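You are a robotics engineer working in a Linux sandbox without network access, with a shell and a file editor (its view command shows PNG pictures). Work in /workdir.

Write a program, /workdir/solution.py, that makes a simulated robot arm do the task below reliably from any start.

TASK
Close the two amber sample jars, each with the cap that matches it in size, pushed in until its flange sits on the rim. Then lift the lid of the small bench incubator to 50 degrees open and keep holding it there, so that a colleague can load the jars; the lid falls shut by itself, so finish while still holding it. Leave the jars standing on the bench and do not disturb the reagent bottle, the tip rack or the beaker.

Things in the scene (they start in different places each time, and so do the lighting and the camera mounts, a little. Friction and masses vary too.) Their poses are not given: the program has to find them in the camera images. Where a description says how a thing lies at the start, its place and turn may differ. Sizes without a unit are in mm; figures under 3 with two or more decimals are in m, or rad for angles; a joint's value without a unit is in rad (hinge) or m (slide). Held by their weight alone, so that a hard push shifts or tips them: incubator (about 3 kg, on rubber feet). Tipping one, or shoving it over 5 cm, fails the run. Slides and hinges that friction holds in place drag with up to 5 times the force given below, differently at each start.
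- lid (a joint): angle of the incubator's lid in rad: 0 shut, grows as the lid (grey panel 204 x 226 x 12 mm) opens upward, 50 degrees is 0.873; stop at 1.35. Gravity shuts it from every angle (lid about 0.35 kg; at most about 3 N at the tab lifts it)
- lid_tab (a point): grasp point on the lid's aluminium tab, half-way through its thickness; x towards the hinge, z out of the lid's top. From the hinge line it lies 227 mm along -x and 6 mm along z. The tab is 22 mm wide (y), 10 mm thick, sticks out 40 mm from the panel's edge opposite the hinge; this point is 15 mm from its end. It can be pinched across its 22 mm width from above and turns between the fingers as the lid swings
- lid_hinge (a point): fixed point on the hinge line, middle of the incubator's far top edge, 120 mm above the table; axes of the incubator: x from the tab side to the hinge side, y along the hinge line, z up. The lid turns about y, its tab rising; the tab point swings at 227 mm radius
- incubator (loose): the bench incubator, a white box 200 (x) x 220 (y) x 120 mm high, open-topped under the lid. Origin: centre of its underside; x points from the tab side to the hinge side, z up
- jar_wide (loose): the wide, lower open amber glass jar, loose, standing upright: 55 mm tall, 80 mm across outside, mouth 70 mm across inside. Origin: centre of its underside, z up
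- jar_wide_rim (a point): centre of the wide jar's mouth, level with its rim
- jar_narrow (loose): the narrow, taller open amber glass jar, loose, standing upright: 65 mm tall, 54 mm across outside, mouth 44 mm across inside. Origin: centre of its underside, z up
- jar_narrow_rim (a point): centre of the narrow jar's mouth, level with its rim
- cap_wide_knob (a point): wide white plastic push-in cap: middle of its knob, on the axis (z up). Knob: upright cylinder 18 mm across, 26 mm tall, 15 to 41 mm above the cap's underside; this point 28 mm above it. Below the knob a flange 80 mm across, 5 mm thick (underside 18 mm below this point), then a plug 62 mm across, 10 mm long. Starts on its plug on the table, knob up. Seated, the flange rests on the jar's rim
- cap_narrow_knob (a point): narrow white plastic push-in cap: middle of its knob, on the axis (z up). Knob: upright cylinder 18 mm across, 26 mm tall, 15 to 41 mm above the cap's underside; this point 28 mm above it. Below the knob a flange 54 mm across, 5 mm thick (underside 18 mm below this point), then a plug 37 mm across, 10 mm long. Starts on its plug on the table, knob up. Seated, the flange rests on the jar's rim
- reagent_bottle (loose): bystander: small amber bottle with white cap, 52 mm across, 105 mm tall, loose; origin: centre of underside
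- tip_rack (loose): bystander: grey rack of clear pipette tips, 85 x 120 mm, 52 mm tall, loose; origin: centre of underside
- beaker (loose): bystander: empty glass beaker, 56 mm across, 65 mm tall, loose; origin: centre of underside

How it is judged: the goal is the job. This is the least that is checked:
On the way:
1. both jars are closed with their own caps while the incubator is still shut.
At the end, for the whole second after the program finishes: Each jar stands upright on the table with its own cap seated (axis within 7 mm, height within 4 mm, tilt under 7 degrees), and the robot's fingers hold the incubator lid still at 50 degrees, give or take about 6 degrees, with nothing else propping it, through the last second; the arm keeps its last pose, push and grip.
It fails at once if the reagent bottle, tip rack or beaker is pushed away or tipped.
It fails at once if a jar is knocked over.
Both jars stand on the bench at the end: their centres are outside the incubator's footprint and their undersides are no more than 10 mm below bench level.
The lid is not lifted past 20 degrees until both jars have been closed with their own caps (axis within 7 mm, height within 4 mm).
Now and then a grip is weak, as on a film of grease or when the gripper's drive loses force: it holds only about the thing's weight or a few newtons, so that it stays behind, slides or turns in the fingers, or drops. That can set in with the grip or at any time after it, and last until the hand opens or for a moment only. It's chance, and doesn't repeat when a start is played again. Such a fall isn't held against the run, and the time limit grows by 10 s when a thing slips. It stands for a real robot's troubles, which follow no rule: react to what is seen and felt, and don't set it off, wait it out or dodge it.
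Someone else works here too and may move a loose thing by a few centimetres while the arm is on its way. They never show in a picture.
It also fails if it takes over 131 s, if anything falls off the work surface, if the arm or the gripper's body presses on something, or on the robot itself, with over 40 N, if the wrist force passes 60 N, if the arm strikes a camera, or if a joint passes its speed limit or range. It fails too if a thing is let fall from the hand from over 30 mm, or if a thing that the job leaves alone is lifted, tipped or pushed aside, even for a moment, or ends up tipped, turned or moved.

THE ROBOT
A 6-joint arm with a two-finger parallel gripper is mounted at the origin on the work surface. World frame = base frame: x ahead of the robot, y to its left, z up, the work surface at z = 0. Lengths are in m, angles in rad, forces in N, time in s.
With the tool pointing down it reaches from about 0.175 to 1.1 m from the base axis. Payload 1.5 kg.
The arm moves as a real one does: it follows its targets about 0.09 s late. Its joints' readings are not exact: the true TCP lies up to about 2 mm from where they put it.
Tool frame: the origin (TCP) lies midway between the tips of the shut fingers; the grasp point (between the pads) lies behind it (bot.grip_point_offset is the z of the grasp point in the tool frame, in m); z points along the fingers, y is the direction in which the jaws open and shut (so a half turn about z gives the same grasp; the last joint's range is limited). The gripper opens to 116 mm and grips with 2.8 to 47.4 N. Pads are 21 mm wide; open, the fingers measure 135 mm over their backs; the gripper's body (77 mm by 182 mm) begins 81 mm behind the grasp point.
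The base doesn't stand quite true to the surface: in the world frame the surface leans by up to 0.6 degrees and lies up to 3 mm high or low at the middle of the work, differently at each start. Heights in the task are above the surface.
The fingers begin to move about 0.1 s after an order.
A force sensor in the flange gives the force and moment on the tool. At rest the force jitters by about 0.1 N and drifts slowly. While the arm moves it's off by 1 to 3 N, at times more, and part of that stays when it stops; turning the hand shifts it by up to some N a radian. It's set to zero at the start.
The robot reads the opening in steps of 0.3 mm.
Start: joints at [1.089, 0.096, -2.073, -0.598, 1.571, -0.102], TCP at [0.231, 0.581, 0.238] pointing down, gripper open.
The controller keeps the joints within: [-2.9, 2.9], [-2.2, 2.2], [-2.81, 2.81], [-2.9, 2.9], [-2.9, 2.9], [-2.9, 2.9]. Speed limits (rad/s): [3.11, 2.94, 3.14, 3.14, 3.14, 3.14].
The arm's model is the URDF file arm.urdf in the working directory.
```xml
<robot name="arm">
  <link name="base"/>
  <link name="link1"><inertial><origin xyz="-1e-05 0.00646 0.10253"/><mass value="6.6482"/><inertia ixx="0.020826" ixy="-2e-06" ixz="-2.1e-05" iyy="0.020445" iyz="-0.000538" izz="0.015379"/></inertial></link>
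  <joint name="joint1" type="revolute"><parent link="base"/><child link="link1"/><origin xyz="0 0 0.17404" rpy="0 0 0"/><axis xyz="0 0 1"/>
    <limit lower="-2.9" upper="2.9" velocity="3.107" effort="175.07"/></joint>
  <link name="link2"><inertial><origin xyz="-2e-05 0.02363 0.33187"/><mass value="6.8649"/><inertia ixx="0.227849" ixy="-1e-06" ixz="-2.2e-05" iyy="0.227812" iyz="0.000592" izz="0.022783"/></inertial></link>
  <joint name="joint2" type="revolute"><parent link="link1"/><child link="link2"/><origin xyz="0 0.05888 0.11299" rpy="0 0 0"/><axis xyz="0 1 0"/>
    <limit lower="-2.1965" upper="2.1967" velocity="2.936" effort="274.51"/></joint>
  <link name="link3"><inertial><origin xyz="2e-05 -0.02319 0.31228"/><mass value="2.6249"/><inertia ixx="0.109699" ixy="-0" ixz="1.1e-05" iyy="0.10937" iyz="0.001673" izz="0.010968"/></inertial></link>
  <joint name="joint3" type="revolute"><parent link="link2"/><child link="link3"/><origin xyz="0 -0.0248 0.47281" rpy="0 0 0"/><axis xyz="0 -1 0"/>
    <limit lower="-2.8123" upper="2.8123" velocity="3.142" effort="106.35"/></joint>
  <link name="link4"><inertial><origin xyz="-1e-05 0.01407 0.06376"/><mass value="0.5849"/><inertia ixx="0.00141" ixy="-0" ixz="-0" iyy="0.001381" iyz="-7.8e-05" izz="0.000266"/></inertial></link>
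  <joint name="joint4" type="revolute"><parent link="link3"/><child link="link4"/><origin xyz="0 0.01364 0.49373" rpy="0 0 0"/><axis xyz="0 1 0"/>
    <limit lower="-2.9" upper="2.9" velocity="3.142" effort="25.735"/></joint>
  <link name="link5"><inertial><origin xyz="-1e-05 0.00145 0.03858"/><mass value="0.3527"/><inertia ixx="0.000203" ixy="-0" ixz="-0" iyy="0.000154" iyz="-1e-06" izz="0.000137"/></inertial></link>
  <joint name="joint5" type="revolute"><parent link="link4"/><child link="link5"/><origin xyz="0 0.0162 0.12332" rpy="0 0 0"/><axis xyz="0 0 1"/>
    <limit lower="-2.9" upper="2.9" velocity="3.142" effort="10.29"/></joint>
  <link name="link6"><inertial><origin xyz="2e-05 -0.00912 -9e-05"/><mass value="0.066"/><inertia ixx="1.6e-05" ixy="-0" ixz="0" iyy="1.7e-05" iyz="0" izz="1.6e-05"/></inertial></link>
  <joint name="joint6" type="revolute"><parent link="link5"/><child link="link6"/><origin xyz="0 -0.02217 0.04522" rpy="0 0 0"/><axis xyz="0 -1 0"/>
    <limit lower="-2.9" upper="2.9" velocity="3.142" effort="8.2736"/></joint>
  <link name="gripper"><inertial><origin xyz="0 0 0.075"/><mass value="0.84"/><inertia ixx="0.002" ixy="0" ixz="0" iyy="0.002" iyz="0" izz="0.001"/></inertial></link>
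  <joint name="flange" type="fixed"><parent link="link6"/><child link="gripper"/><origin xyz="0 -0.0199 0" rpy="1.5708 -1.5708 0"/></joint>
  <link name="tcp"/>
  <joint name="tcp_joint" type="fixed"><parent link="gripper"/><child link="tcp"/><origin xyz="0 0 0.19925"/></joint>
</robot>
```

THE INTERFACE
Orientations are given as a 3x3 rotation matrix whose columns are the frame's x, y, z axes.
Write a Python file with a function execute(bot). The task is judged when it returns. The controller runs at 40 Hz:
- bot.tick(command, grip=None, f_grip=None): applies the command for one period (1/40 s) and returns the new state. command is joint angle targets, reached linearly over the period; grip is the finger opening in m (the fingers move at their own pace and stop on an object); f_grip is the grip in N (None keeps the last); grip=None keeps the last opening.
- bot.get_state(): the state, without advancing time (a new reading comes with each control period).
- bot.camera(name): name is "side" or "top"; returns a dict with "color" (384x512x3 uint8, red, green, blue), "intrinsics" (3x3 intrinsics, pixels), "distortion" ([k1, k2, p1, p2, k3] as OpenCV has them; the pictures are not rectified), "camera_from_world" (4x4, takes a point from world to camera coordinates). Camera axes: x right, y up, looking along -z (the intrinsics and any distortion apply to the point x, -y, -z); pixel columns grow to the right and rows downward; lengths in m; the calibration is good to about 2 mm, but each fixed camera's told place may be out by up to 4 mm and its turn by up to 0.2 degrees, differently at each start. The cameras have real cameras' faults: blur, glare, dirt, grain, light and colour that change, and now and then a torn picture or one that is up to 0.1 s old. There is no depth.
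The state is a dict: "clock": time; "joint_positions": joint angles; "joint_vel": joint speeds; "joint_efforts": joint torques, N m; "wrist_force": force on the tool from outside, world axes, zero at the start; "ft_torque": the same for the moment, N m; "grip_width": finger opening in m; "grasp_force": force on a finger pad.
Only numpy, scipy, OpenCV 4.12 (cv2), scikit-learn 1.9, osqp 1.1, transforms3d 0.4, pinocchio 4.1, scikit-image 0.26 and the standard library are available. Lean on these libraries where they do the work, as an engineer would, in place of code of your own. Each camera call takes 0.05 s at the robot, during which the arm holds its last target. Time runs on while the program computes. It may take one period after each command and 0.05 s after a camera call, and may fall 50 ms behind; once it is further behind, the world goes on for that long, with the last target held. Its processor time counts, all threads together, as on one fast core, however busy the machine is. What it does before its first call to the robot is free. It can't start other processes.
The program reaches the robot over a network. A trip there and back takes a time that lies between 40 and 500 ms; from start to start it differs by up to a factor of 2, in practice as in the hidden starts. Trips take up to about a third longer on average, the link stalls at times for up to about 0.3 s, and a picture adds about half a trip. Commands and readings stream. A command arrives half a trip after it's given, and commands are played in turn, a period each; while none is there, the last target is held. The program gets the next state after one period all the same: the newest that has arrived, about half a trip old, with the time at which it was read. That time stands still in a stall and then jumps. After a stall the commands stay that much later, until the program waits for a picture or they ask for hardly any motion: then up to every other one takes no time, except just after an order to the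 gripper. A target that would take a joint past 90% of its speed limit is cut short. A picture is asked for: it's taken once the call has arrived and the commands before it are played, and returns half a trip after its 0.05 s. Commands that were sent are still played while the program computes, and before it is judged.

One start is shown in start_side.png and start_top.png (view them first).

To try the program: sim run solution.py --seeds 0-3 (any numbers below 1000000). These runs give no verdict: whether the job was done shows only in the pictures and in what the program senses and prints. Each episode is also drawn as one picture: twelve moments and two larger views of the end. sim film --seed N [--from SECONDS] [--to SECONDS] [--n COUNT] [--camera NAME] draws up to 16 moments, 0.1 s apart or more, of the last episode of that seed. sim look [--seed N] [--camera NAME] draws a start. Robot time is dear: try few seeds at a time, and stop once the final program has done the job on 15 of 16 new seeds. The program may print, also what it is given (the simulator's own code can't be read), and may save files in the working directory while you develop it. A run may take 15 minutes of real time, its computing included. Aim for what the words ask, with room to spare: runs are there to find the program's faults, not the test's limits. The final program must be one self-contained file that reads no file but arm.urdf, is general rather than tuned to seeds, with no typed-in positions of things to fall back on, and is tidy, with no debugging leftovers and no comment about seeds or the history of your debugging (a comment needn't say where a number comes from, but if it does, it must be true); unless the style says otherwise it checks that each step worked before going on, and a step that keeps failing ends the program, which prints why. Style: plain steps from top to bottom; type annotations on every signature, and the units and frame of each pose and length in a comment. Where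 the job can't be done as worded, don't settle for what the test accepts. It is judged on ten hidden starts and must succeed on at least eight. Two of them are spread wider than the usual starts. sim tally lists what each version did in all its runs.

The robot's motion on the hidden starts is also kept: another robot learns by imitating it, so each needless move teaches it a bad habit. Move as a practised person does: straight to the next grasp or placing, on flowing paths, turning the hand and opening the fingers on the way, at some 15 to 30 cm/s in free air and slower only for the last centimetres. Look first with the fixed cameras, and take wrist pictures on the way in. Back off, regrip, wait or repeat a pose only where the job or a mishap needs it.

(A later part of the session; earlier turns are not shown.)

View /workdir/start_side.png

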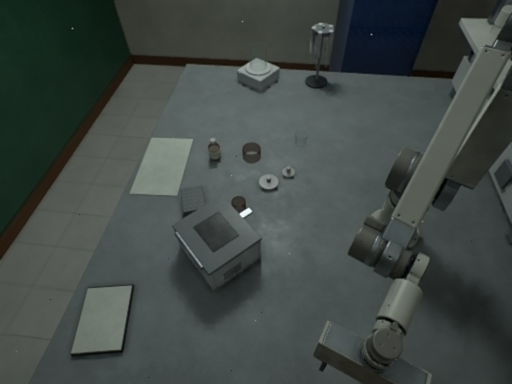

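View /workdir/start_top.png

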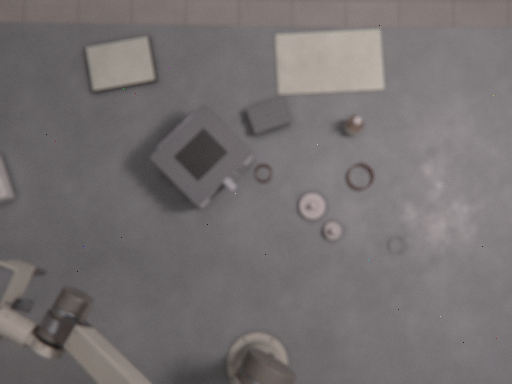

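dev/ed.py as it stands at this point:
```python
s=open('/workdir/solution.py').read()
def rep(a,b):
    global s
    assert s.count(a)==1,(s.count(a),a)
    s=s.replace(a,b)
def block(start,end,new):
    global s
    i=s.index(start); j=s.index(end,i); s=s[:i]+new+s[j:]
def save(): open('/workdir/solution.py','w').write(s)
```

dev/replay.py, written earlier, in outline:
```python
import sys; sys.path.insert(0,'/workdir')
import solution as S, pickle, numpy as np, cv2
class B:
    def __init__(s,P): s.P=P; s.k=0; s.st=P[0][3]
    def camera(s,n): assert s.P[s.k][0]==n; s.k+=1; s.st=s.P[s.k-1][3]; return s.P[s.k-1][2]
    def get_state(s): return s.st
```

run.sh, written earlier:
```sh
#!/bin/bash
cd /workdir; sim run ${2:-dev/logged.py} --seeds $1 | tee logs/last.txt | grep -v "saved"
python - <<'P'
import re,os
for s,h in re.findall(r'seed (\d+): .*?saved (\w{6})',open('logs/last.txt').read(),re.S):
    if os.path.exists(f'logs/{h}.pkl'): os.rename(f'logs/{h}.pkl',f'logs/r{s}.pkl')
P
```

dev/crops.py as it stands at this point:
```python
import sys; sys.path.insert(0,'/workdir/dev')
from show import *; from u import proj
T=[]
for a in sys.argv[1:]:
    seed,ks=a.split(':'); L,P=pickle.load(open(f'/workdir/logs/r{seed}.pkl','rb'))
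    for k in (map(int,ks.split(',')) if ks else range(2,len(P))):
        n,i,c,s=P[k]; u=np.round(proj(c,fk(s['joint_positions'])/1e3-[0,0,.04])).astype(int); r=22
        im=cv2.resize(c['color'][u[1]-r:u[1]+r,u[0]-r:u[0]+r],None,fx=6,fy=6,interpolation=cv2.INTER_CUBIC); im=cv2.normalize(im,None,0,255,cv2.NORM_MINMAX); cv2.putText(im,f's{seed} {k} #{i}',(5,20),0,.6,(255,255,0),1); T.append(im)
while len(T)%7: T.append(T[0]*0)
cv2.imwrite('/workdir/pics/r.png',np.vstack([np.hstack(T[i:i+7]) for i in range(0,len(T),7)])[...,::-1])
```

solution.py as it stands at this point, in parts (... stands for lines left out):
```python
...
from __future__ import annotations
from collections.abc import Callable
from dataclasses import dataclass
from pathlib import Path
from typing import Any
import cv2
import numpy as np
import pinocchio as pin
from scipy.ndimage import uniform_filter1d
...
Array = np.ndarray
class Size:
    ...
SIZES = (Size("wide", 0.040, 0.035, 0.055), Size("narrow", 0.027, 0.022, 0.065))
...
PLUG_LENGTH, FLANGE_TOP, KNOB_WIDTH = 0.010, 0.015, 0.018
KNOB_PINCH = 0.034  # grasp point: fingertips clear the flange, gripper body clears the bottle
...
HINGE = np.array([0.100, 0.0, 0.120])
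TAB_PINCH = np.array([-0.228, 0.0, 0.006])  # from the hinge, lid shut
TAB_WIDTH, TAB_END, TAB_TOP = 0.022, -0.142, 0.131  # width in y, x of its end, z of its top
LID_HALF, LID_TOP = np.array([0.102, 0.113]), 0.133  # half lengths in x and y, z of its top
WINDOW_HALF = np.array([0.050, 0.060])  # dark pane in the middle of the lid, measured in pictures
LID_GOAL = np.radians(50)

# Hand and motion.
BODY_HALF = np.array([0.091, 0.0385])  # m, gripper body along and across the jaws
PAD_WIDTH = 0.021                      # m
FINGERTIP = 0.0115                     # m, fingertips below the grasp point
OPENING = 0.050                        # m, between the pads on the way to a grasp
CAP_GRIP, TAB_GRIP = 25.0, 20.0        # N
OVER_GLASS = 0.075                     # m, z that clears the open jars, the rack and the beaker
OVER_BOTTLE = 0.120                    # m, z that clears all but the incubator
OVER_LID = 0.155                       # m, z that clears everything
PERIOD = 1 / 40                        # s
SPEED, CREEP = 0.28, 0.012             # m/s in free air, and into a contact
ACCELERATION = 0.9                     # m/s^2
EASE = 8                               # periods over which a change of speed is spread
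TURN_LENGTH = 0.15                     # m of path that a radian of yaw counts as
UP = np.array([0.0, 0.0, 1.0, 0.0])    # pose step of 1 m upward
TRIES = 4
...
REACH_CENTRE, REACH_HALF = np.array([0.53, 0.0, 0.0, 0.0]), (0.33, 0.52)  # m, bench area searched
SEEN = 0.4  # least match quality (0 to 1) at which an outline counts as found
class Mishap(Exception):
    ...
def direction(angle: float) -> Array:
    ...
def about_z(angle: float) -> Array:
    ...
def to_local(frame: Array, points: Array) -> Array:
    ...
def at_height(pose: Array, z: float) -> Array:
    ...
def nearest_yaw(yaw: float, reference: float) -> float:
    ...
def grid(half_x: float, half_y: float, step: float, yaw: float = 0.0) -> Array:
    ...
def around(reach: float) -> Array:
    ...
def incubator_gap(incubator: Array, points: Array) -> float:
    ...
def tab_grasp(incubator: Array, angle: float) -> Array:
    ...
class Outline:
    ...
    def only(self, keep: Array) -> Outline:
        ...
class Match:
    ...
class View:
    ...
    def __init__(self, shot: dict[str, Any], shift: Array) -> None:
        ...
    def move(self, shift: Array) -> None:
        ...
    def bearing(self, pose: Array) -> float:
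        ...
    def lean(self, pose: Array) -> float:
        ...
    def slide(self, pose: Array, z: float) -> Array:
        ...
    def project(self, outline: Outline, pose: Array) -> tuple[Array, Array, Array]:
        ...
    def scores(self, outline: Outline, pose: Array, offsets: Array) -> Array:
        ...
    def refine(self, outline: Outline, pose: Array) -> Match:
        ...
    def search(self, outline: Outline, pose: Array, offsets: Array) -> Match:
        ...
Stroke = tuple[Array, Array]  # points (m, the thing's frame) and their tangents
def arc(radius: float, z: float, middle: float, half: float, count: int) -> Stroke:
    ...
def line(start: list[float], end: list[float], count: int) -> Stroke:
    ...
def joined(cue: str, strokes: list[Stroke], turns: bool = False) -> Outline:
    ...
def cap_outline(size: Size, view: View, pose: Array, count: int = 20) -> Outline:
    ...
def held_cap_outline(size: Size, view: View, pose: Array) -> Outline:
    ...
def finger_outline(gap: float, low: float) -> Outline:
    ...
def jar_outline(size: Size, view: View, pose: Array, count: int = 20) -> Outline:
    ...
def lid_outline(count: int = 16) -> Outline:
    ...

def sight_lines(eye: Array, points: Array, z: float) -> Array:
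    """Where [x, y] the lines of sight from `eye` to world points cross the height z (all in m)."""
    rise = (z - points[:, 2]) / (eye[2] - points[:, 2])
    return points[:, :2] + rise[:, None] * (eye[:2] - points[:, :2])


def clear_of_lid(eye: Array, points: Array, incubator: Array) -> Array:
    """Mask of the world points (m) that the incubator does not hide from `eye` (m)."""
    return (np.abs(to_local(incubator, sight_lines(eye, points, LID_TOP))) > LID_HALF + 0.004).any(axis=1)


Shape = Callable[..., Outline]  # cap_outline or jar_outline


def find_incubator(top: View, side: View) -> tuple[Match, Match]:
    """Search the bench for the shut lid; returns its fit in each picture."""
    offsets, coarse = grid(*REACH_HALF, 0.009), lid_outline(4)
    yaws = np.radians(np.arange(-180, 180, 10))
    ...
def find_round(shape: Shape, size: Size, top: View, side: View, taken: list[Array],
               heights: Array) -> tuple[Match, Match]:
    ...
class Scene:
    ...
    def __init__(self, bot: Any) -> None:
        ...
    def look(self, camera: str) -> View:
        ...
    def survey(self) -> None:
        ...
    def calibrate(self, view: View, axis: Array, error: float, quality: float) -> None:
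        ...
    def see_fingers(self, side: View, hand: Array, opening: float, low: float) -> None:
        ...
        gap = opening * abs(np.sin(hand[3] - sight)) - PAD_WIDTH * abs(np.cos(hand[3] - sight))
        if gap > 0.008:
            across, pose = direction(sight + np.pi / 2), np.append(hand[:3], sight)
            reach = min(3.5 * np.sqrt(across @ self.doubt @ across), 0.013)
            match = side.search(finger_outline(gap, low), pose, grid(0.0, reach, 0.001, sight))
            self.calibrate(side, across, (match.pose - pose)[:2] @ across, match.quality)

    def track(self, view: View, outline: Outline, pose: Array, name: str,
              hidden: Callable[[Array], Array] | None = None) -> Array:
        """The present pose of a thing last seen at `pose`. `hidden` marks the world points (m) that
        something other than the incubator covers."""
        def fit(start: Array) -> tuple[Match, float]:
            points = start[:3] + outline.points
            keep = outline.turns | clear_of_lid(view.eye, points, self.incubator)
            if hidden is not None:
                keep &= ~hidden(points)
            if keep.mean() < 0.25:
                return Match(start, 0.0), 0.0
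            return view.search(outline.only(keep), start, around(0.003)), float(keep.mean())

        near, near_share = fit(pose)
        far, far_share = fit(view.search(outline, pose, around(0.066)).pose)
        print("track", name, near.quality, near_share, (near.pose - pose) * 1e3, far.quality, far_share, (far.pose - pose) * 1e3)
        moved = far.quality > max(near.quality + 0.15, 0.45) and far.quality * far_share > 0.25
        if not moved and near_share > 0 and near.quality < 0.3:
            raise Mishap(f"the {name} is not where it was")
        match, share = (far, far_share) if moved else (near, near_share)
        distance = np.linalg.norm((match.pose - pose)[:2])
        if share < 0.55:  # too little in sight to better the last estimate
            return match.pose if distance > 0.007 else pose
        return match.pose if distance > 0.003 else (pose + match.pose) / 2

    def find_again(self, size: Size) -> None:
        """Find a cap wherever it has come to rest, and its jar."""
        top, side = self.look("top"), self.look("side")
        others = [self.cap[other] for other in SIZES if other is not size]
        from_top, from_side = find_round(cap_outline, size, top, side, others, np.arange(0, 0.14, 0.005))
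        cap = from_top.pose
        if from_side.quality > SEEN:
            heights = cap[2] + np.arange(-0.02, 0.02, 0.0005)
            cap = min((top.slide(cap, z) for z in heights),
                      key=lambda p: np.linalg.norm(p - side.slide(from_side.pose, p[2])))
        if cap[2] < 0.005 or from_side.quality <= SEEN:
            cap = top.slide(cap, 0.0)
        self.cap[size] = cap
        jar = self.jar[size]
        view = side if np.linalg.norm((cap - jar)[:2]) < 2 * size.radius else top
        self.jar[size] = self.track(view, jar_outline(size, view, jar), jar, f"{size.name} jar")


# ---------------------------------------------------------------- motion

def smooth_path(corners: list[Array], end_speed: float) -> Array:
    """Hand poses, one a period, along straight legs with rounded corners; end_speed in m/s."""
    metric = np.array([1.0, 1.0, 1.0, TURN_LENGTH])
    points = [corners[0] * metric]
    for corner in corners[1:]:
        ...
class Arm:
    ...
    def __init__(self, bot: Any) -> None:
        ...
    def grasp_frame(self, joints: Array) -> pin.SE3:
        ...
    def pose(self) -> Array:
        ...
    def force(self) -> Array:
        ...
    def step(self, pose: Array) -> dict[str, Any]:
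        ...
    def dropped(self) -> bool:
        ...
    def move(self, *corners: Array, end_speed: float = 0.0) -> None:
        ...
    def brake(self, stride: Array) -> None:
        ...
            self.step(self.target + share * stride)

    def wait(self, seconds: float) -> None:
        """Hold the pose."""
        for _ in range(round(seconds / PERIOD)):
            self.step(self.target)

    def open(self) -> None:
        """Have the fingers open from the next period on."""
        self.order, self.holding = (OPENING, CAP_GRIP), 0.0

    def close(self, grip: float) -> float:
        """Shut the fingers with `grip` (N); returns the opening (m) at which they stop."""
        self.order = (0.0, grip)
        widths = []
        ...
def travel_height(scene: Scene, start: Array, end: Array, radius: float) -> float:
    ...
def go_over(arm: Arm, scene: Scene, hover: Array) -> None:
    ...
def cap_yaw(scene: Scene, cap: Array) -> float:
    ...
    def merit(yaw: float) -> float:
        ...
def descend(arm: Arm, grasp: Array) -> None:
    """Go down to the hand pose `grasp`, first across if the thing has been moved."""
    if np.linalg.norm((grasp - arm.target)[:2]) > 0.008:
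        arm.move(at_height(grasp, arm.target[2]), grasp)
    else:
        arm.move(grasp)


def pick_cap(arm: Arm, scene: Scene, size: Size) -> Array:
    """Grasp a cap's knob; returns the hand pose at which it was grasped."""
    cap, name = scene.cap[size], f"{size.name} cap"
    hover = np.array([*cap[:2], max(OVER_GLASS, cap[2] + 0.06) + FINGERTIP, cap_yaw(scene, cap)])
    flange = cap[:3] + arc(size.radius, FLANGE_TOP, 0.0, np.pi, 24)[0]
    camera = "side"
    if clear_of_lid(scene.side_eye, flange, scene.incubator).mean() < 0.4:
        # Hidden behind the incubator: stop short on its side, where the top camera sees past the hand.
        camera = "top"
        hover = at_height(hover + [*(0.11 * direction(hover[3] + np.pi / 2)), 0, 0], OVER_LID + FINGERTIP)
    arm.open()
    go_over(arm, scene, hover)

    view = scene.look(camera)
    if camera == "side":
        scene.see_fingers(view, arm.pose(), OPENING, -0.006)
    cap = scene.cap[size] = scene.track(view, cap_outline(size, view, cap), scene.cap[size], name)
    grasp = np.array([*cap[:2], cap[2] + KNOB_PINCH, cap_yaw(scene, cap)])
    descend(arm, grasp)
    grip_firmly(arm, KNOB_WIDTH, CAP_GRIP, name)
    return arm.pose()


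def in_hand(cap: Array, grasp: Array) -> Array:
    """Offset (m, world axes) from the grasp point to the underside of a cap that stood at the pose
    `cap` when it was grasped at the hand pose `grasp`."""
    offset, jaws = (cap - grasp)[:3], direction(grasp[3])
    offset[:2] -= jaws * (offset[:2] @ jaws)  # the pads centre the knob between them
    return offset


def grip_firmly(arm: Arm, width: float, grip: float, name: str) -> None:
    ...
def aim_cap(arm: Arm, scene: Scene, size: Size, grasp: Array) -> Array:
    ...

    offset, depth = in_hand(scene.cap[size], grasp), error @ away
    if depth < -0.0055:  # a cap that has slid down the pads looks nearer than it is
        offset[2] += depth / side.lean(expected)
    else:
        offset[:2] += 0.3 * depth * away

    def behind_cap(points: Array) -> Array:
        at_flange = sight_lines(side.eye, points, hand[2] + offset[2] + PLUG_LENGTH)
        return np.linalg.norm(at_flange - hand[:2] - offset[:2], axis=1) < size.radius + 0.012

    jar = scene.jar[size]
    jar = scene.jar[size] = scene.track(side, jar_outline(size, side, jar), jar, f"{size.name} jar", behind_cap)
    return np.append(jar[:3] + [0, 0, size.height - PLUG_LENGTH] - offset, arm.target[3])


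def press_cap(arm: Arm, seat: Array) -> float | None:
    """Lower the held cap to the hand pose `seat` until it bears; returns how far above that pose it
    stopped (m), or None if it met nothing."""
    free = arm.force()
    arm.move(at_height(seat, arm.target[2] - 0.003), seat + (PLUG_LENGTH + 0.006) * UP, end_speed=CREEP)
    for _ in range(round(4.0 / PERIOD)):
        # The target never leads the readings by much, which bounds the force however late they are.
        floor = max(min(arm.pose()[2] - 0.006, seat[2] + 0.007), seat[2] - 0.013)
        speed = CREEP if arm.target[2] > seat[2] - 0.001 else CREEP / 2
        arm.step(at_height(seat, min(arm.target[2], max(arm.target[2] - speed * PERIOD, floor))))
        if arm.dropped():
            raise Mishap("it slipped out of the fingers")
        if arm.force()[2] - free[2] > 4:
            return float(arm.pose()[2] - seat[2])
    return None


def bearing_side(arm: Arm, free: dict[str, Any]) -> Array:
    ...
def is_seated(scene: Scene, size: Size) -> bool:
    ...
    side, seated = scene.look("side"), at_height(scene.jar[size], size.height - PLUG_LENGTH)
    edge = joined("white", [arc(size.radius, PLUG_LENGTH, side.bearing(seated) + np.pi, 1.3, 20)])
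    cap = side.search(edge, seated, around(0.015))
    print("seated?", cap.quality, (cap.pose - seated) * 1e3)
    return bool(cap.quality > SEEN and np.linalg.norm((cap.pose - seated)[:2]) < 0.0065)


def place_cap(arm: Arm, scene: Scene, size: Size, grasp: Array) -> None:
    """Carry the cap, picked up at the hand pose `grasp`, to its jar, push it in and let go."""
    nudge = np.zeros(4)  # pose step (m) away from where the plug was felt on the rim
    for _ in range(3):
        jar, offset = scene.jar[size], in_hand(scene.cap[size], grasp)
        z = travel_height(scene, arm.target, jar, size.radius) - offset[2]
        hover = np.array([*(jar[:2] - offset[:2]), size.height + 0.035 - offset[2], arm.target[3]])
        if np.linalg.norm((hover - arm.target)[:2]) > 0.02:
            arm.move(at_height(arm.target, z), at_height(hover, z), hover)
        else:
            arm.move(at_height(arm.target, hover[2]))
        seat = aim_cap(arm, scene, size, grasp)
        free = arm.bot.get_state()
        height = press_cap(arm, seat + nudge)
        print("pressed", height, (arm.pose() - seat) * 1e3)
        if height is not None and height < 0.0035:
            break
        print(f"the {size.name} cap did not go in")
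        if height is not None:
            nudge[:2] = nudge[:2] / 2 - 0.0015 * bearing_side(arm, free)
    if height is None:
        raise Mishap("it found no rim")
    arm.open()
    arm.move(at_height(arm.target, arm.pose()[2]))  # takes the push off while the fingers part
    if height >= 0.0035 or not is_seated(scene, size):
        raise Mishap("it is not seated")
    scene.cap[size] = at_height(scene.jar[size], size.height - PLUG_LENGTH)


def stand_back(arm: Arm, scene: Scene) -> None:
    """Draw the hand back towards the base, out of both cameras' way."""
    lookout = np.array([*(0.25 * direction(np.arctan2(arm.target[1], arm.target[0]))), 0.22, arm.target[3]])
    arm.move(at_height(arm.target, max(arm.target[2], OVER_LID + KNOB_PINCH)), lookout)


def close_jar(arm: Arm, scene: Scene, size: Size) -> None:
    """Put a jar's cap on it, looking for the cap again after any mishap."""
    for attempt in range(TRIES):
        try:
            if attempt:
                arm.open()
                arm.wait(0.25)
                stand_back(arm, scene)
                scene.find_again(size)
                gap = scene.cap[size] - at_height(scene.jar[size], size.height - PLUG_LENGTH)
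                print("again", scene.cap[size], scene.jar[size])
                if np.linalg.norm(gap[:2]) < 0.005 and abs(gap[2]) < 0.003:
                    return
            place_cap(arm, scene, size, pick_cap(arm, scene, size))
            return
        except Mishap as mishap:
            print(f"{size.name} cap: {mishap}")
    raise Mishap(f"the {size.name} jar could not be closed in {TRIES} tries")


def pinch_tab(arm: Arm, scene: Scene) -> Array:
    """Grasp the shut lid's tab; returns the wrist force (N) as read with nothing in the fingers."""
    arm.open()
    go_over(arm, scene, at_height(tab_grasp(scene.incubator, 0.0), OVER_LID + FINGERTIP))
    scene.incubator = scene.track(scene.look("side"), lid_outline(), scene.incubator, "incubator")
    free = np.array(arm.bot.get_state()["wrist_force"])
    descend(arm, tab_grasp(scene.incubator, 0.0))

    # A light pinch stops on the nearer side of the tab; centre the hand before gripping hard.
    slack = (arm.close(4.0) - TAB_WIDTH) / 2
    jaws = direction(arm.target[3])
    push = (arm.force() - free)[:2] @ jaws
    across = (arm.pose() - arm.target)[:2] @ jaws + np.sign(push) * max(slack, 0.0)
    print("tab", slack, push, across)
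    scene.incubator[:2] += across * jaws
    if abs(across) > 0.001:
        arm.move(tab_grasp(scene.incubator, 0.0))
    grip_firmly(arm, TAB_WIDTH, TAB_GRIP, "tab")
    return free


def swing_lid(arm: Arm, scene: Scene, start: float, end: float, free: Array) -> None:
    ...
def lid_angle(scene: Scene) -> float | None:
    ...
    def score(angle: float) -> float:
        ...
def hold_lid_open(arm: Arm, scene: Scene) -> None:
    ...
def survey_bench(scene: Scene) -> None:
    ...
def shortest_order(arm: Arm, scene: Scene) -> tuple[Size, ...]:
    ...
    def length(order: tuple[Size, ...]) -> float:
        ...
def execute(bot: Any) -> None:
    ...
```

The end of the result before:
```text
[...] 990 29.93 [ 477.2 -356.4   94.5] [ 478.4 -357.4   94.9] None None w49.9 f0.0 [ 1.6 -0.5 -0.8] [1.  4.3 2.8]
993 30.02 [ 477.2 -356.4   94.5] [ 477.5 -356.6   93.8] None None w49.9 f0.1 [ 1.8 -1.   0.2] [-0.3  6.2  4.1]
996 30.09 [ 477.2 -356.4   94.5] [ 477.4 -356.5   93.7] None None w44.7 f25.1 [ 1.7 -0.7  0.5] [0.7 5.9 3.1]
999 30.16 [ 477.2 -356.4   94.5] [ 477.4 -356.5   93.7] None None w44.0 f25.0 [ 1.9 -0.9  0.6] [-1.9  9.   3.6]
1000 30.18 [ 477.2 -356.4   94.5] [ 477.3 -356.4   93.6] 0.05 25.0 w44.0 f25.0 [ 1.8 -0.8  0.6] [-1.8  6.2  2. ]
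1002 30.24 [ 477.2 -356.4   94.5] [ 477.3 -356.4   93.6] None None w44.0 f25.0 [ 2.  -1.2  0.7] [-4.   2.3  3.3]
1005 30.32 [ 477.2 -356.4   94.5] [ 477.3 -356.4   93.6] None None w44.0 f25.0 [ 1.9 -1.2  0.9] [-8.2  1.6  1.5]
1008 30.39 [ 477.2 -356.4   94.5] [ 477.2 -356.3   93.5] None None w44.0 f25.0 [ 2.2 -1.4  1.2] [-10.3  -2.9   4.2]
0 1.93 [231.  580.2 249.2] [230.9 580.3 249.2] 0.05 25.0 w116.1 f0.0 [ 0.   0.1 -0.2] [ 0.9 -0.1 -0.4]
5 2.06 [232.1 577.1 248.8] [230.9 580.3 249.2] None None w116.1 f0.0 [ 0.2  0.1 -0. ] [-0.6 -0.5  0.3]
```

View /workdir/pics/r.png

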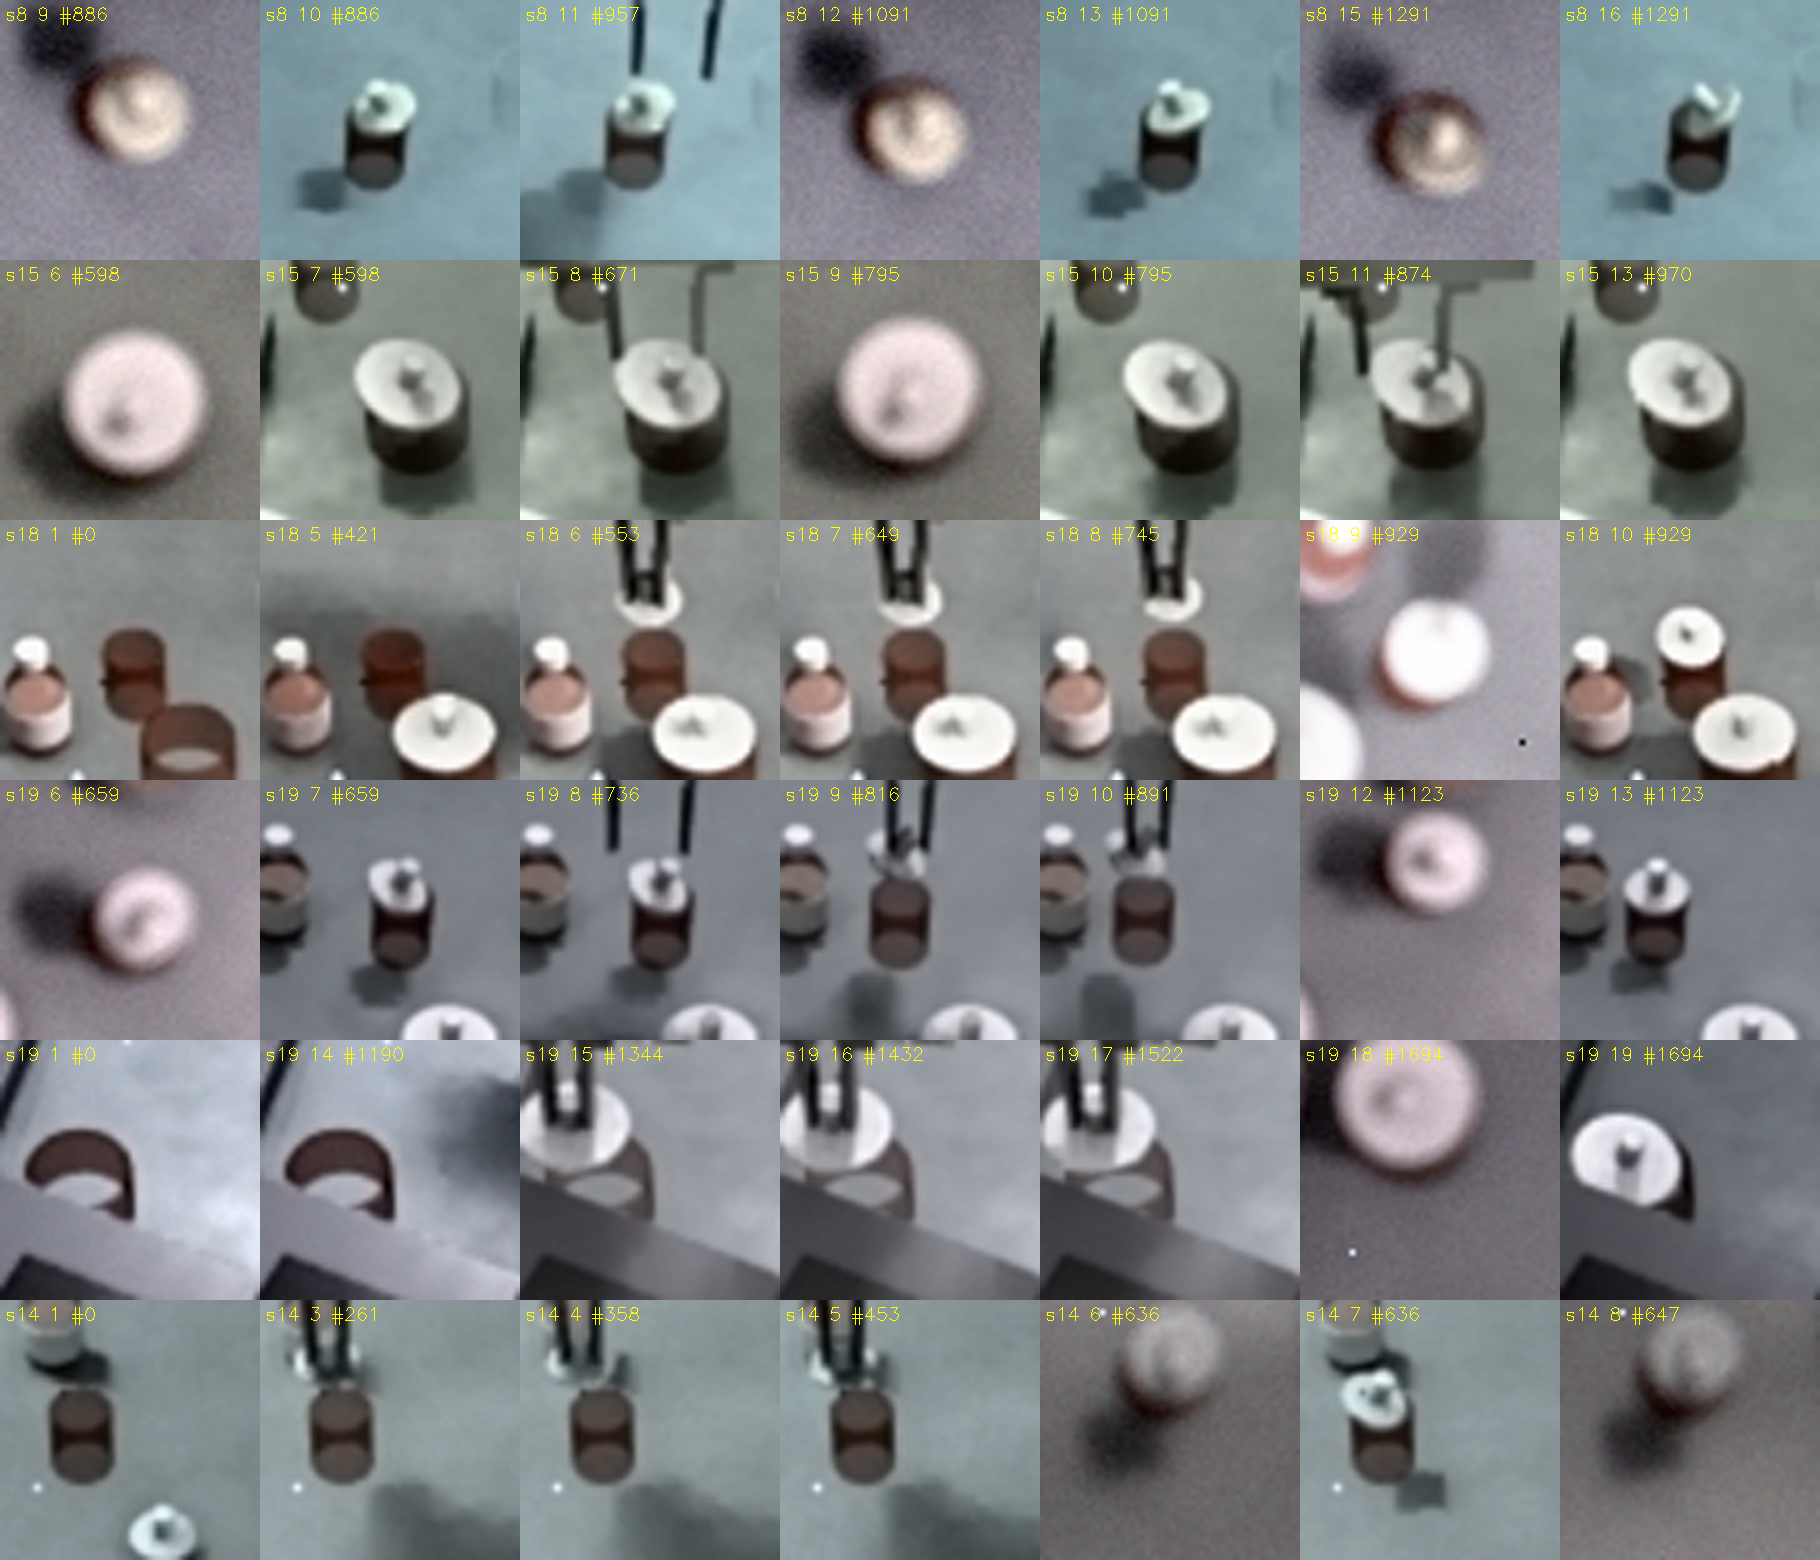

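```bash
cd /workdir/dev; python - <<'E'
from ed import *
block('''        moved = far.quality''','''    def find_again''','''        moved = np.linalg.norm((far.pose - pose)[:2]) > 0.008
        if moved and far.quality > max(near.quality + 0.15, 0.45) and far.quality * far_share > 0.25:
            return far.pose
        if near_share > 0.4 and near.quality < 0.25:
            raise Mishap(f"the {name} is not where it was")
        if near_share < 0.5 or near.quality < 0.7:  # too little in sight to better the last estimate
            return pose
        return near.pose if np.linalg.norm((near.pose - pose)[:2]) > 0.003 else (pose + near.pose) / 2

    def track_jar(self, view: View, size: Size, cap: Array) -> None:
        """Update a jar's pose from a picture in which its cap, at the pose `cap`, may cover part of it."""
        def behind_cap(points: Array) -> Array:
            at_flange = sight_lines(view.eye, points, cap[2] + PLUG_LENGTH)
            return (np.linalg.norm(at_flange - cap[:2], axis=1) < size.radius + 0.008) & (cap[2] > 0.02)

        jar = self.jar[size]
        self.jar[size] = self.track(view, jar_outline(size, view, jar), jar, f"{size.name} jar", behind_cap)

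''')
block('    def find_again','# ---------------------------------------------------------------- motion','''    def find_again(self, size: Size) -> bool:
        """Find a cap wherever it has come to rest, and its jar; returns whether the cap lies level."""
        top, side = self.look("top"), self.look("side")
        others = [self.cap[other] for other in SIZES if other is not size]
        from_top, from_side = find_round(cap_outline, size, top, side, others, np.arange(0, 0.14, 0.005))
        heights = from_top.pose[2] + np.arange(-0.02, 0.02, 0.0005)
        cap = min((top.slide(from_top.pose, z) for z in heights),
                  key=lambda pose: np.linalg.norm(pose - side.slide(from_side.pose, pose[2])))
        if cap[2] < 0.006 or from_side.quality < 0.25:  # on the bench, in sight or behind something
            cap = top.slide(cap, 0.0)
        self.cap[size] = cap
        print("again", cap, from_top.quality, from_side.quality)
        self.track_jar(side if np.linalg.norm((cap - self.jar[size])[:2]) < 2 * size.radius else top, size, cap)
        return from_side.quality > 0.62


''')
block('    def behind_cap(points: Array) -> Array:\n        at_flange = sight_lines(side.eye','def press_cap','''    scene.track_jar(side, size, hand + [*offset, 0])
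    return np.append(scene.jar[size][:3] + [0, 0, size.height - PLUG_LENGTH] - offset, arm.target[3])


''')
block('def place_cap','def stand_back','''def carry(arm: Arm, scene: Scene, size: Size, hover: Array) -> None:
    """Bring the hand with a cap in it to the pose `hover`, over whatever stands between."""
    if np.linalg.norm((hover - arm.target)[:2]) > 0.02:
        z = max(travel_height(scene, arm.target, hover, size.radius) + KNOB_PINCH, hover[2])
        arm.move(at_height(arm.target, z), at_height(hover, z), hover)
    else:
        arm.move(at_height(arm.target, hover[2]))


def let_go(arm: Arm) -> None:
    """Open the fingers and, while they part, take the push off what they held."""
    arm.open()
    arm.move(at_height(arm.target, arm.pose()[2]))


def place_cap(arm: Arm, scene: Scene, size: Size, grasp: Array) -> None:
    """Carry the cap, picked up at the hand pose `grasp`, to its jar, push it in and let go."""
    nudge = np.zeros(4)  # pose step (m) away from where the plug was felt on the rim
    for _ in range(3):
        over_rim = scene.jar[size][:3] + [0, 0, size.height + 0.035]  # m, the cap's underside
        carry(arm, scene, size, np.append(over_rim - in_hand(scene.cap[size], grasp), grasp[3]))
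        seat = aim_cap(arm, scene, size, grasp)
        free = arm.bot.get_state()
        height = press_cap(arm, seat + nudge)
        print("pressed", height, (arm.pose() - seat) * 1e3)
        if height is not None and height < 0.0035:
            let_go(arm)
            if not is_seated(scene, size):
                raise Mishap("it does not look seated")
            scene.cap[size] = at_height(scene.jar[size], size.height - PLUG_LENGTH)
            return
        print(f"{size.name} cap: it did not go in")
        if height is not None:
            nudge[:2] -= 0.0025 * bearing_side(arm, free)
    raise Mishap("it will not go in as it is held")


def put_back(arm: Arm, scene: Scene, size: Size, grasp: Array) -> None:
    """Set the held cap down where it was picked up at the hand pose `grasp`."""
    carry(arm, scene, size, grasp + 0.05 * UP)
    press_cap(arm, grasp)
    let_go(arm)


def centre_cap(arm: Arm, scene: Scene, size: Size) -> None:
    """Close the fingers round a jar's top, so that a cap caught askew on the rim drops in."""
    jar, off = scene.jar[size], (scene.cap[size] - scene.jar[size])[:2]
    around_rim = np.array([*jar[:2], size.height + 0.005, nearest_yaw(np.arctan2(off[1], off[0]), 0.0)])
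    arm.open(min(2 * (size.radius + np.linalg.norm(off)) + 0.016, 0.116))
    go_over(arm, scene, around_rim + 0.06 * UP)
    arm.move(around_rim)
    arm.order = (2 * size.radius + 0.001, LIGHT_GRIP)
    arm.wait(0.9)
    arm.open(2 * size.radius + 0.016)
    arm.wait(0.3)


''')
block('def close_jar','def pinch_tab','''def close_jar(arm: Arm, scene: Scene, size: Size) -> None:
    """Put a jar's cap on it; after a mishap, look where the cap is and go on from there."""
    grasp, centred = arm.target, False
    for attempt in range(TRIES + 1):
        try:
            if attempt:
                if arm.holding and not arm.dropped():
                    put_back(arm, scene, size, grasp)
                stand_back(arm, scene)
                level = scene.find_again(size)
                gap = scene.cap[size] - at_height(scene.jar[size], size.height - PLUG_LENGTH)
                if np.linalg.norm(gap[:2]) < 0.005 and abs(gap[2]) < 0.0035 and (level or centred):
                    return
                if np.linalg.norm(gap[:2]) < 0.02 and gap[2] > -0.015:
                    centre_cap(arm, scene, size)
                    centred = True
                    continue
            if attempt < TRIES:
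                grasp = pick_cap(arm, scene, size)
                place_cap(arm, scene, size, grasp)
                return
        except Mishap as mishap:
            print(f"{size.name} cap: {mishap}")
    raise Mishap(f"the {size.name} jar could not be closed in {TRIES} tries")


''')
rep('''    def open(self) -> None:
        """Have the fingers open from the next period on."""
        self.order, self.holding = (OPENING, CAP_GRIP), 0.0''','''    def open(self, opening: float = OPENING) -> None:
        """Have the fingers go to `opening` (m) from the next period on."""
        self.order, self.holding = (opening, CAP_GRIP), 0.0''')
rep('CAP_GRIP, TAB_GRIP = 25.0, 20.0        # N','CAP_GRIP, TAB_GRIP, LIGHT_GRIP = 25.0, 20.0, 4.0  # N')
rep('arm.close(4.0)','arm.close(LIGHT_GRIP)')
block('def stand_back','def close_jar','''def stand_back(arm: Arm) -> None:
    """Draw the empty hand back towards the base, out of both cameras' way."""
    if arm.bot.get_state()["grip_width"] < OPENING - 0.005:
        arm.open()
        arm.wait(0.25)
    lookout = np.array([*(0.25 * direction(np.arctan2(arm.target[1], arm.target[0]))), 0.22, arm.target[3]])
    arm.move(at_height(arm.target, max(arm.target[2], OVER_LID + KNOB_PINCH)), lookout)


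''')
rep('stand_back(arm, scene)','stand_back(arm)')
save()
E
cat > t5.py <<'E'
import sys; sys.path.insert(0,'/workdir/dev')
from replay import *; from solution import *; import glob,re,builtins
np.set_printoptions(precision=3)
S.print=lambda *a: builtins.print('    ',*[round(float(x),3) if isinstance(x,(float,np.floating)) else x for x in a])
for seed in (8,14,15,16,18,19):
    L,P=pickle.load(open(f'/workdir/logs/r{seed}.pkl','rb')); b=B(P); arm=Arm(b); sc=Scene(b); sc.survey(); print('seed',seed)
    for k in range(2,len(P)):
        n,i,shot,st=P[k]; b.st=st; hand=arm.pose()
        if n=='top':
            size=WIDE if False else SIZES[0 if seed==15 or (seed==19 and k>14) else 1]; b.k=k; j=sc.jar[size].copy()
            try: print(k,sc.find_again(size),(sc.cap[size]-at_height(sc.jar[size],size.height-.01))*1e3)
            except Mishap as m: print(k,m)
        elif k<4 and hand[2]<.16: sc.see_fingers(View(shot,sc.shift['side']),hand,*((OPENING,-.006) if st['grip_width']>.03 else (KNOB_WIDTH,.012)))
E
python t5.py
```

```text
seed 8
       cal -0.031 0.997 0.986
       cal 0.745 0.898 0.794
     again [ 0.49  -0.357  0.06   0.   ] 0.483 0.454
     track narrow jar 0.788 0.596 [-0.377 -0.69   0.     0.   ] 0.793 0.577 [-0.421 -0.692  0.     0.   ]
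9 False [-7.188 -1.199  5.5    0.   ]
     again [ 0.476 -0.353  0.067  0.   ] 0.504 0.461
     track narrow jar 0.0 0.712 [-3.  0.  0.  0.] 0.758 0.596 [-12.553  -0.397   0.      0.   ]
12 False [-8.182  3.163 11.5    0.   ]
15 the narrow cap was not found
seed 14
       cal 1.517 0.929 0.978
       cal 0.82 0.775 0.623
     again [0.518 0.018 0.028 0.   ] 0.649 0.4
     track narrow jar 0.258 1.0 [-0.307  1.898  0.     0.   ] 0.141 1.0 [-34.959  22.681   0.      0.   ]
6 False [-121.58   258.017  -27.       0.   ]
     again [0.518 0.018 0.028 0.   ] 0.666 0.403
     track narrow jar 0.265 1.0 [-0.176  1.388  0.     0.   ] 0.166 1.0 [-37.833  29.611   0.      0.   ]
8 False [-121.565  257.71   -27.       0.   ]
     again [0.518 0.018 0.028 0.   ] 0.657 0.408
     track narrow jar 0.275 1.0 [-0.765  1.208  0.     0.   ] 0.174 1.0 [-37.374  22.679   0.      0.   ]
10 False [-121.268  257.789  -27.       0.   ]
seed 15
       cal -0.949 0.962 0.982
       cal 0.855 0.78 0.671
     again [ 0.59  -0.03   0.051  0.   ] 0.837 0.474
     track wide jar 0.779 0.5 [-0.048 -0.61   0.     0.   ] 0.485 0.692 [-11.399  35.699   0.      0.   ]
6 False [5.84  1.401 6.5   0.   ]
     again [ 0.598 -0.027  0.052  0.   ] 0.803 0.343
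     track wide jar 0.74 0.615 [6.7   1.073 0.    0.   ] 0.406 0.731 [-2.654 46.61   0.     0.   ]
9 False [7.539 3.639 7.    0.   ]
     again [ 0.611 -0.026  0.052  0.   ] 0.779 0.372
     track wide jar 0.0 0.615 [3. 3. 0. 0.] 0.49 0.731 [-0.86 44.71  0.    0.  ]
12 False [ 20.696 -41.042   6.5     0.   ]
seed 16
       cal 1.0 0.0 0.0
       cal 1.754 0.941 0.981
     again [ 0.59  -0.092  0.054  0.   ] 0.748 0.795
     track narrow jar 0.851 0.288 [ 3.338 -0.858  0.     0.   ] 0.0 0.346 [-5.743 40.493  0.     0.   ]
8 True [ 5.759  2.086 -1.     0.   ]
seed 18
       cal 1.704 0.952 0.981
       cal 1.141 0.717 0.491
     again [ 0.647 -0.277  0.057  0.   ] 0.815 0.652
     track narrow jar 0.0 0.558 [ 3. -3.  0.  0.] 0.373 1.0 [70.626 57.95   0.     0.   ]
9 the narrow jar is not where it was
seed 19
       cal 4.089 0.953 0.981
       cal 2.196 0.952 0.844
     again [ 0.519 -0.358  0.067  0.   ] 0.575 0.414
     track narrow jar 0.696 0.596 [-0.418  0.89   0.     0.   ] 0.0 0.904 [-6.654 48.521  0.     0.   ]
6 False [ 4.071  3.255 12.     0.   ]
     again [ 0.554 -0.356  0.056  0.   ] 0.826 0.749
     track narrow jar 0.0 0.808 [ 3. -3.  0.  0.] 0.4 0.731 [34.804 33.649  0.     0.   ]
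12 the narrow jar is not where it was
     again [0.638 0.011 0.059 0.   ] 0.834 0.466
     track wide jar 0.0 0.0 [0. 0. 0. 0.] 0.0 0.0 [27.513 59.403  0.     0.   ]
18 False [ 5.723  1.331 14.     0.   ]
     again [0.638 0.011 0.059 0.   ] 0.831 0.471
     track wide jar 0.0 0.0 [0. 0. 0. 0.] 0.0 0.0 [27.241 59.534  0.     0.   ]
20 False [ 5.703  1.239 14.     0.   ]
     again [0.638 0.011 0.059 0.   ] 0.821 0.467
     track wide jar 0.0 0.0 [0. 0. 0. 0.] 0.0 0.0 [27.649 59.215  0.     0.   ]
22 False [ 5.648  1.209 14.     0.   ]
```

```bash
cd /workdir/dev; python - <<'E'
from ed import *
block('def clear_of_lid','Shape = Callable','')
block('    def track(self','    def find_again','''    def in_sight(self, eye: Array, pose: Array, outline: Outline) -> Array:
        """Mask of the samples of an outline at `pose` that neither the incubator nor a jar hides
        from `eye` (m)."""
        points = pose[:3] + outline.points
        if outline.turns:
            return np.ones(len(points), bool)
        at_lid = to_local(self.incubator, sight_lines(eye, points, LID_TOP))
        clear = (np.abs(at_lid) > LID_HALF + 0.004).any(axis=1)
        for size, jar in self.jar.items():
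            if np.linalg.norm((jar - pose)[:2]) > 0.04:
                for z in (size.height / 2, size.height + 0.005):
                    past = np.linalg.norm(sight_lines(eye, points, z) - jar[:2], axis=1) > size.radius + 0.003
                    clear &= past | (points[:, 2] > z)
        return clear

    def track(self, view: View, outline: Outline, pose: Array,
              hidden: Callable[[Array], Array] | None = None) -> bool:
        """Update, in place, the pose of a thing that may have been moved a little; returns False if
        it should show and does not. `hidden` marks further world points (m) that are covered."""
        def fit(start: Array) -> tuple[Match, float]:
            keep = self.in_sight(view.eye, start, outline)
            if hidden is not None:
                keep &= ~hidden(start[:3] + outline.points)
            if keep.mean() < 0.25:
                return Match(start, 0.0), 0.0
            return view.search(outline.only(keep), start, around(0.003)), float(keep.mean())

        near, near_share = fit(pose)
        far, far_share = fit(view.search(outline, pose, around(0.06)).pose)
        print("track", near.quality, near_share, (near.pose - pose) * 1e3, far.quality, far_share, (far.pose - pose) * 1e3)
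        moved = np.linalg.norm((far.pose - pose)[:2]) > 0.008
        if moved and far.quality > max(near.quality + 0.15, 0.55) and far.quality * far_share > 0.25:
            pose[:] = far.pose
            return True
        if near_share > 0.5 and near.quality > 0.7:  # enough in sight to better the last estimate
            step = near.pose - pose
            pose += step if np.linalg.norm(step[:2]) > 0.003 else step / 2
        return near_share == 0 or near.quality > 0.25

    def track_jar(self, view: View, size: Size, cap: Array) -> None:
        """Update a jar's pose from a picture in which its cap, at the pose `cap`, may cover part of it."""
        def behind_cap(points: Array) -> Array:
            at_flange = sight_lines(view.eye, points, cap[2] + PLUG_LENGTH)
            return (np.linalg.norm(at_flange - cap[:2], axis=1) < size.radius + 0.008) & (cap[2] > 0.02)

        self.track(view, jar_outline(size, view, self.jar[size]), self.jar[size], behind_cap)

''')
rep('others = [self.cap[other] for other in SIZES if other is not size]','others = [where[other] for other in SIZES if other is not size for where in (self.cap, self.jar)]')
rep('return from_side.quality > 0.62','return from_side.quality > 0.7')
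block('def pick_cap','def in_hand','''def pick_cap(arm: Arm, scene: Scene, size: Size, must_see: bool) -> Array:
    """Grasp a cap's knob after a last look at it; returns the hand pose at which it was grasped."""
    cap = scene.cap[size]
    hover = np.array([*cap[:2], max(OVER_GLASS, cap[2] + 0.06) + FINGERTIP, cap_yaw(scene, cap)])
    flange = joined("white", [arc(size.radius, FLANGE_TOP, 0.0, np.pi, 24)])
    camera = "side"
    if scene.in_sight(scene.side_eye, cap, flange).mean() < 0.4:
        # Hidden from the side: stop short, where the top camera sees past the hand.
        camera = "top"
        hover = at_height(hover + [*(0.11 * direction(hover[3] + np.pi / 2)), 0, 0], OVER_LID + FINGERTIP)
    arm.open()
    go_over(arm, scene, hover)

    view = scene.look(camera)
    if camera == "side":
        scene.see_fingers(view, arm.pose(), OPENING, -0.006)
    if not scene.track(view, cap_outline(size, view, cap), cap) and must_see:
        raise Mishap("it is not where it was")
    descend(arm, np.array([*cap[:2], cap[2] + KNOB_PINCH, cap_yaw(scene, cap)]))
    grip_firmly(arm, KNOB_WIDTH, CAP_GRIP, f"{size.name} cap")
    return arm.pose()


''')
rep('pick_cap(arm, scene, size)\n','pick_cap(arm, scene, size, must_see=attempt == 0)\n')
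rep('np.linalg.norm(gap[:2]) < 0.005 and abs','np.linalg.norm(gap[:2]) < 0.01 and abs')
rep('''    scene.incubator = scene.track(scene.look("side"), lid_outline(), scene.incubator, "incubator")
''','''    if not any(scene.track(scene.look(camera), lid_outline(), scene.incubator) for camera in ("side", "top")):
        raise Mishap("the shut lid is not where it was")
''')
save()
E
cd ..; cat > dev/brief.sh <<'E'
#!/bin/bash
dev/run.sh "$@" > logs/out.txt; grep -vE "\]   cal|\] track|\] held|drawn|printed:" logs/out.txt | sed 's/peaks (.*limit): //'
E
chmod +x dev/brief.sh; dev/brief.sh 8,14-19
```

```text
seed 8: ran (37.93 s, 0.36 s of it while the program computed)
  {'wrist_N': 16.31, 'joint_speed': 0.53}; upsets: ['cap_wide was moved 16 mm at 3.5 s']
    [10.2 #333] pressed -0.0007 [ 0.359 -0.315 -0.744 -0.081]
    [10.9 #345] seated? 0.6961 [ 2.088 -2.871  0.     0.   ]
    [18.4 #613] pressed -0.0009 [ 0.287 -0.593 -0.87  -0.291]
    [19.0 #625] seated? 0.3896 [ 0.288 -3.187  0.     0.   ]
    [19.0 #625] narrow cap: it does not look seated
    [21.9 #710] again [ 0.499 -0.355  0.057  0.   ] 0.7802 0.6152
    [28.5 #946] again [ 0.497 -0.356  0.055  0.   ] 0.7693 0.6494
    [32.5 #1087] tab 0.0004 -7.5459 -0.0015
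    [36.5 #1230] lid 49.0 0.6052276
    [36.5 #1230] done: both jars are closed and the lid is held open
seed 14: ran (28.59 s, 0.4 s of it while the program computed)
  {'wrist_N': 17.96, 'joint_speed': 0.53}
    [10.5 #346] pressed 0.0001 [ 0.456 -0.501  0.145 -0.195]
    [11.2 #358] seated? 0.4354 [2.57  1.023 0.    0.   ]
    [19.6 #663] pressed -0.001 [ 0.612 -0.011 -0.965  0.093]
    [20.3 #675] seated? 0.6809 [0.764 1.606 0.    0.   ]
    [23.2 #778] tab 0.0001 3.7775 0.001
    [27.2 #920] lid 50.0 0.6369543
    [27.2 #920] done: both jars are closed and the lid is held open
seed 15: ran (28.17 s, 0.24 s of it while the program computed)
  {'wrist_N': 16.5, 'joint_speed': 0.44}
    [9.6 #321] pressed -0.0003 [ 0.619  0.143 -0.322  0.113]
    [10.3 #333] seated? 0.8195 [ 2.365 -1.253  0.     0.   ]
    [17.8 #602] pressed -0.0001 [ 0.542 -0.162 -0.122  0.056]
    [18.4 #614] seated? 0.4836 [ 0.929 -3.404  0.     0.   ]
    [22.8 #772] tab 0.0027 7.9991 0.0034
    [26.7 #915] lid 50.0 0.35615543
    [26.7 #915] done: both jars are closed and the lid is held open
seed 16: ran (30.56 s, 0.73 s of it while the program computed)
  {'wrist_N': 20.22, 'joint_speed': 0.44}; upsets: ['cap_wide was moved 20 mm at 4.2 s']
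    [11.3 #354] pressed -0.0002 [ 0.505 -0.43  -0.165 -0.058]
    [12.0 #366] seated? 0.6521 [ 2.572 -3.917  0.     0.   ]
    [20.8 #679] pressed -0.0022 [ 0.435 -0.386 -2.23  -0.455]
    [21.6 #691] seated? 0.5257 [3.552 0.789 0.    0.   ]
    [24.9 #806] tab 0.0015 -9.1904 -0.0026
    [29.1 #952] lid 51.0 0.50802314
    [29.1 #952] done: both jars are closed and the lid is held open
seed 17: ran (28.58 s, 0.13 s of it while the program computed)
  {'wrist_N': 16.83, 'joint_speed': 0.42}
    [10.4 #344] pressed -0.0009 [ 0.117 -0.577 -0.946 -0.917]
    [11.1 #356] seated? 0.8617 [ 1.439 -1.622  0.     0.   ]
    [18.4 #611] pressed 0.0006 [ 0.587 -0.253  0.605  0.044]
    [19.1 #623] seated? 0.669 [ 1.539 -0.357  0.     0.   ]
    [23.4 #775] tab -0.0001 4.6191 0.0007
    [27.2 #908] lid 51.0 0.56461394
    [27.2 #908] done: both jars are closed and the lid is held open
seed 18: ran (41.17 s, 0.28 s of it while the program computed)
  {'wrist_N': 16.61, 'joint_speed': 0.6}; upsets: ['cap_wide was moved 35 mm at 3.6 s']
    [10.7 #348] pressed -0.0008 [ 0.158 -0.154 -0.756 -0.135]
    [11.4 #360] seated? 0.8264 [ 1.058 -1.204  0.     0.   ]
    [19.9 #664] pressed -0.0046 [ 0.236  0.217 -4.646  0.525]
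    [20.7 #676] seated? 0.8159 [-10.269  -2.939   0.      0.   ]
    [20.7 #676] narrow cap: it does not look seated
    [24.0 #774] again [ 0.629 -0.278  0.053  0.   ] 0.7948 0.813
    [31.5 #1036] again [ 0.644 -0.274  0.054  0.   ] 0.8065 0.8039
    [35.6 #1183] tab 0.0015 7.7966 0.0018
    [39.7 #1328] lid 49.0 0.39604658
    [39.7 #1328] done: both jars are closed and the lid is held open
seed 19: ran (39.48 s, 0.5 s of it while the program computed)
  {'wrist_N': 21.19, 'joint_speed': 0.55}
    [11.2 #367] pressed -0.0019 [ 0.355 -0.447 -1.939 -0.159]
    [11.9 #379] seated? 0.639 [ 3.423 -3.235  0.     0.   ]
    [15.6 #513] wide cap: it slipped out of the fingers
    [18.2 #585] again [ 0.455 -0.248  0.     0.   ] 0.8667 0.9004
    [26.5 #883] pressed 0.0021 [ 0.933 -0.302  2.117 -0.664]
    [27.2 #896] seated? 0.5623 [ -0.033 -10.148   0.      0.   ]
    [27.2 #896] wide cap: it does not look seated
    [30.3 #985] again [0.636 0.009 0.048 0.   ] 0.8606 0.7111
    [34.1 #1118] tab -0.0001 -4.617 -0.0011
    [38.1 #1261] lid 48.0 0.39761114
    [38.1 #1261] done: both jars are closed and the lid is held open
7 run
```

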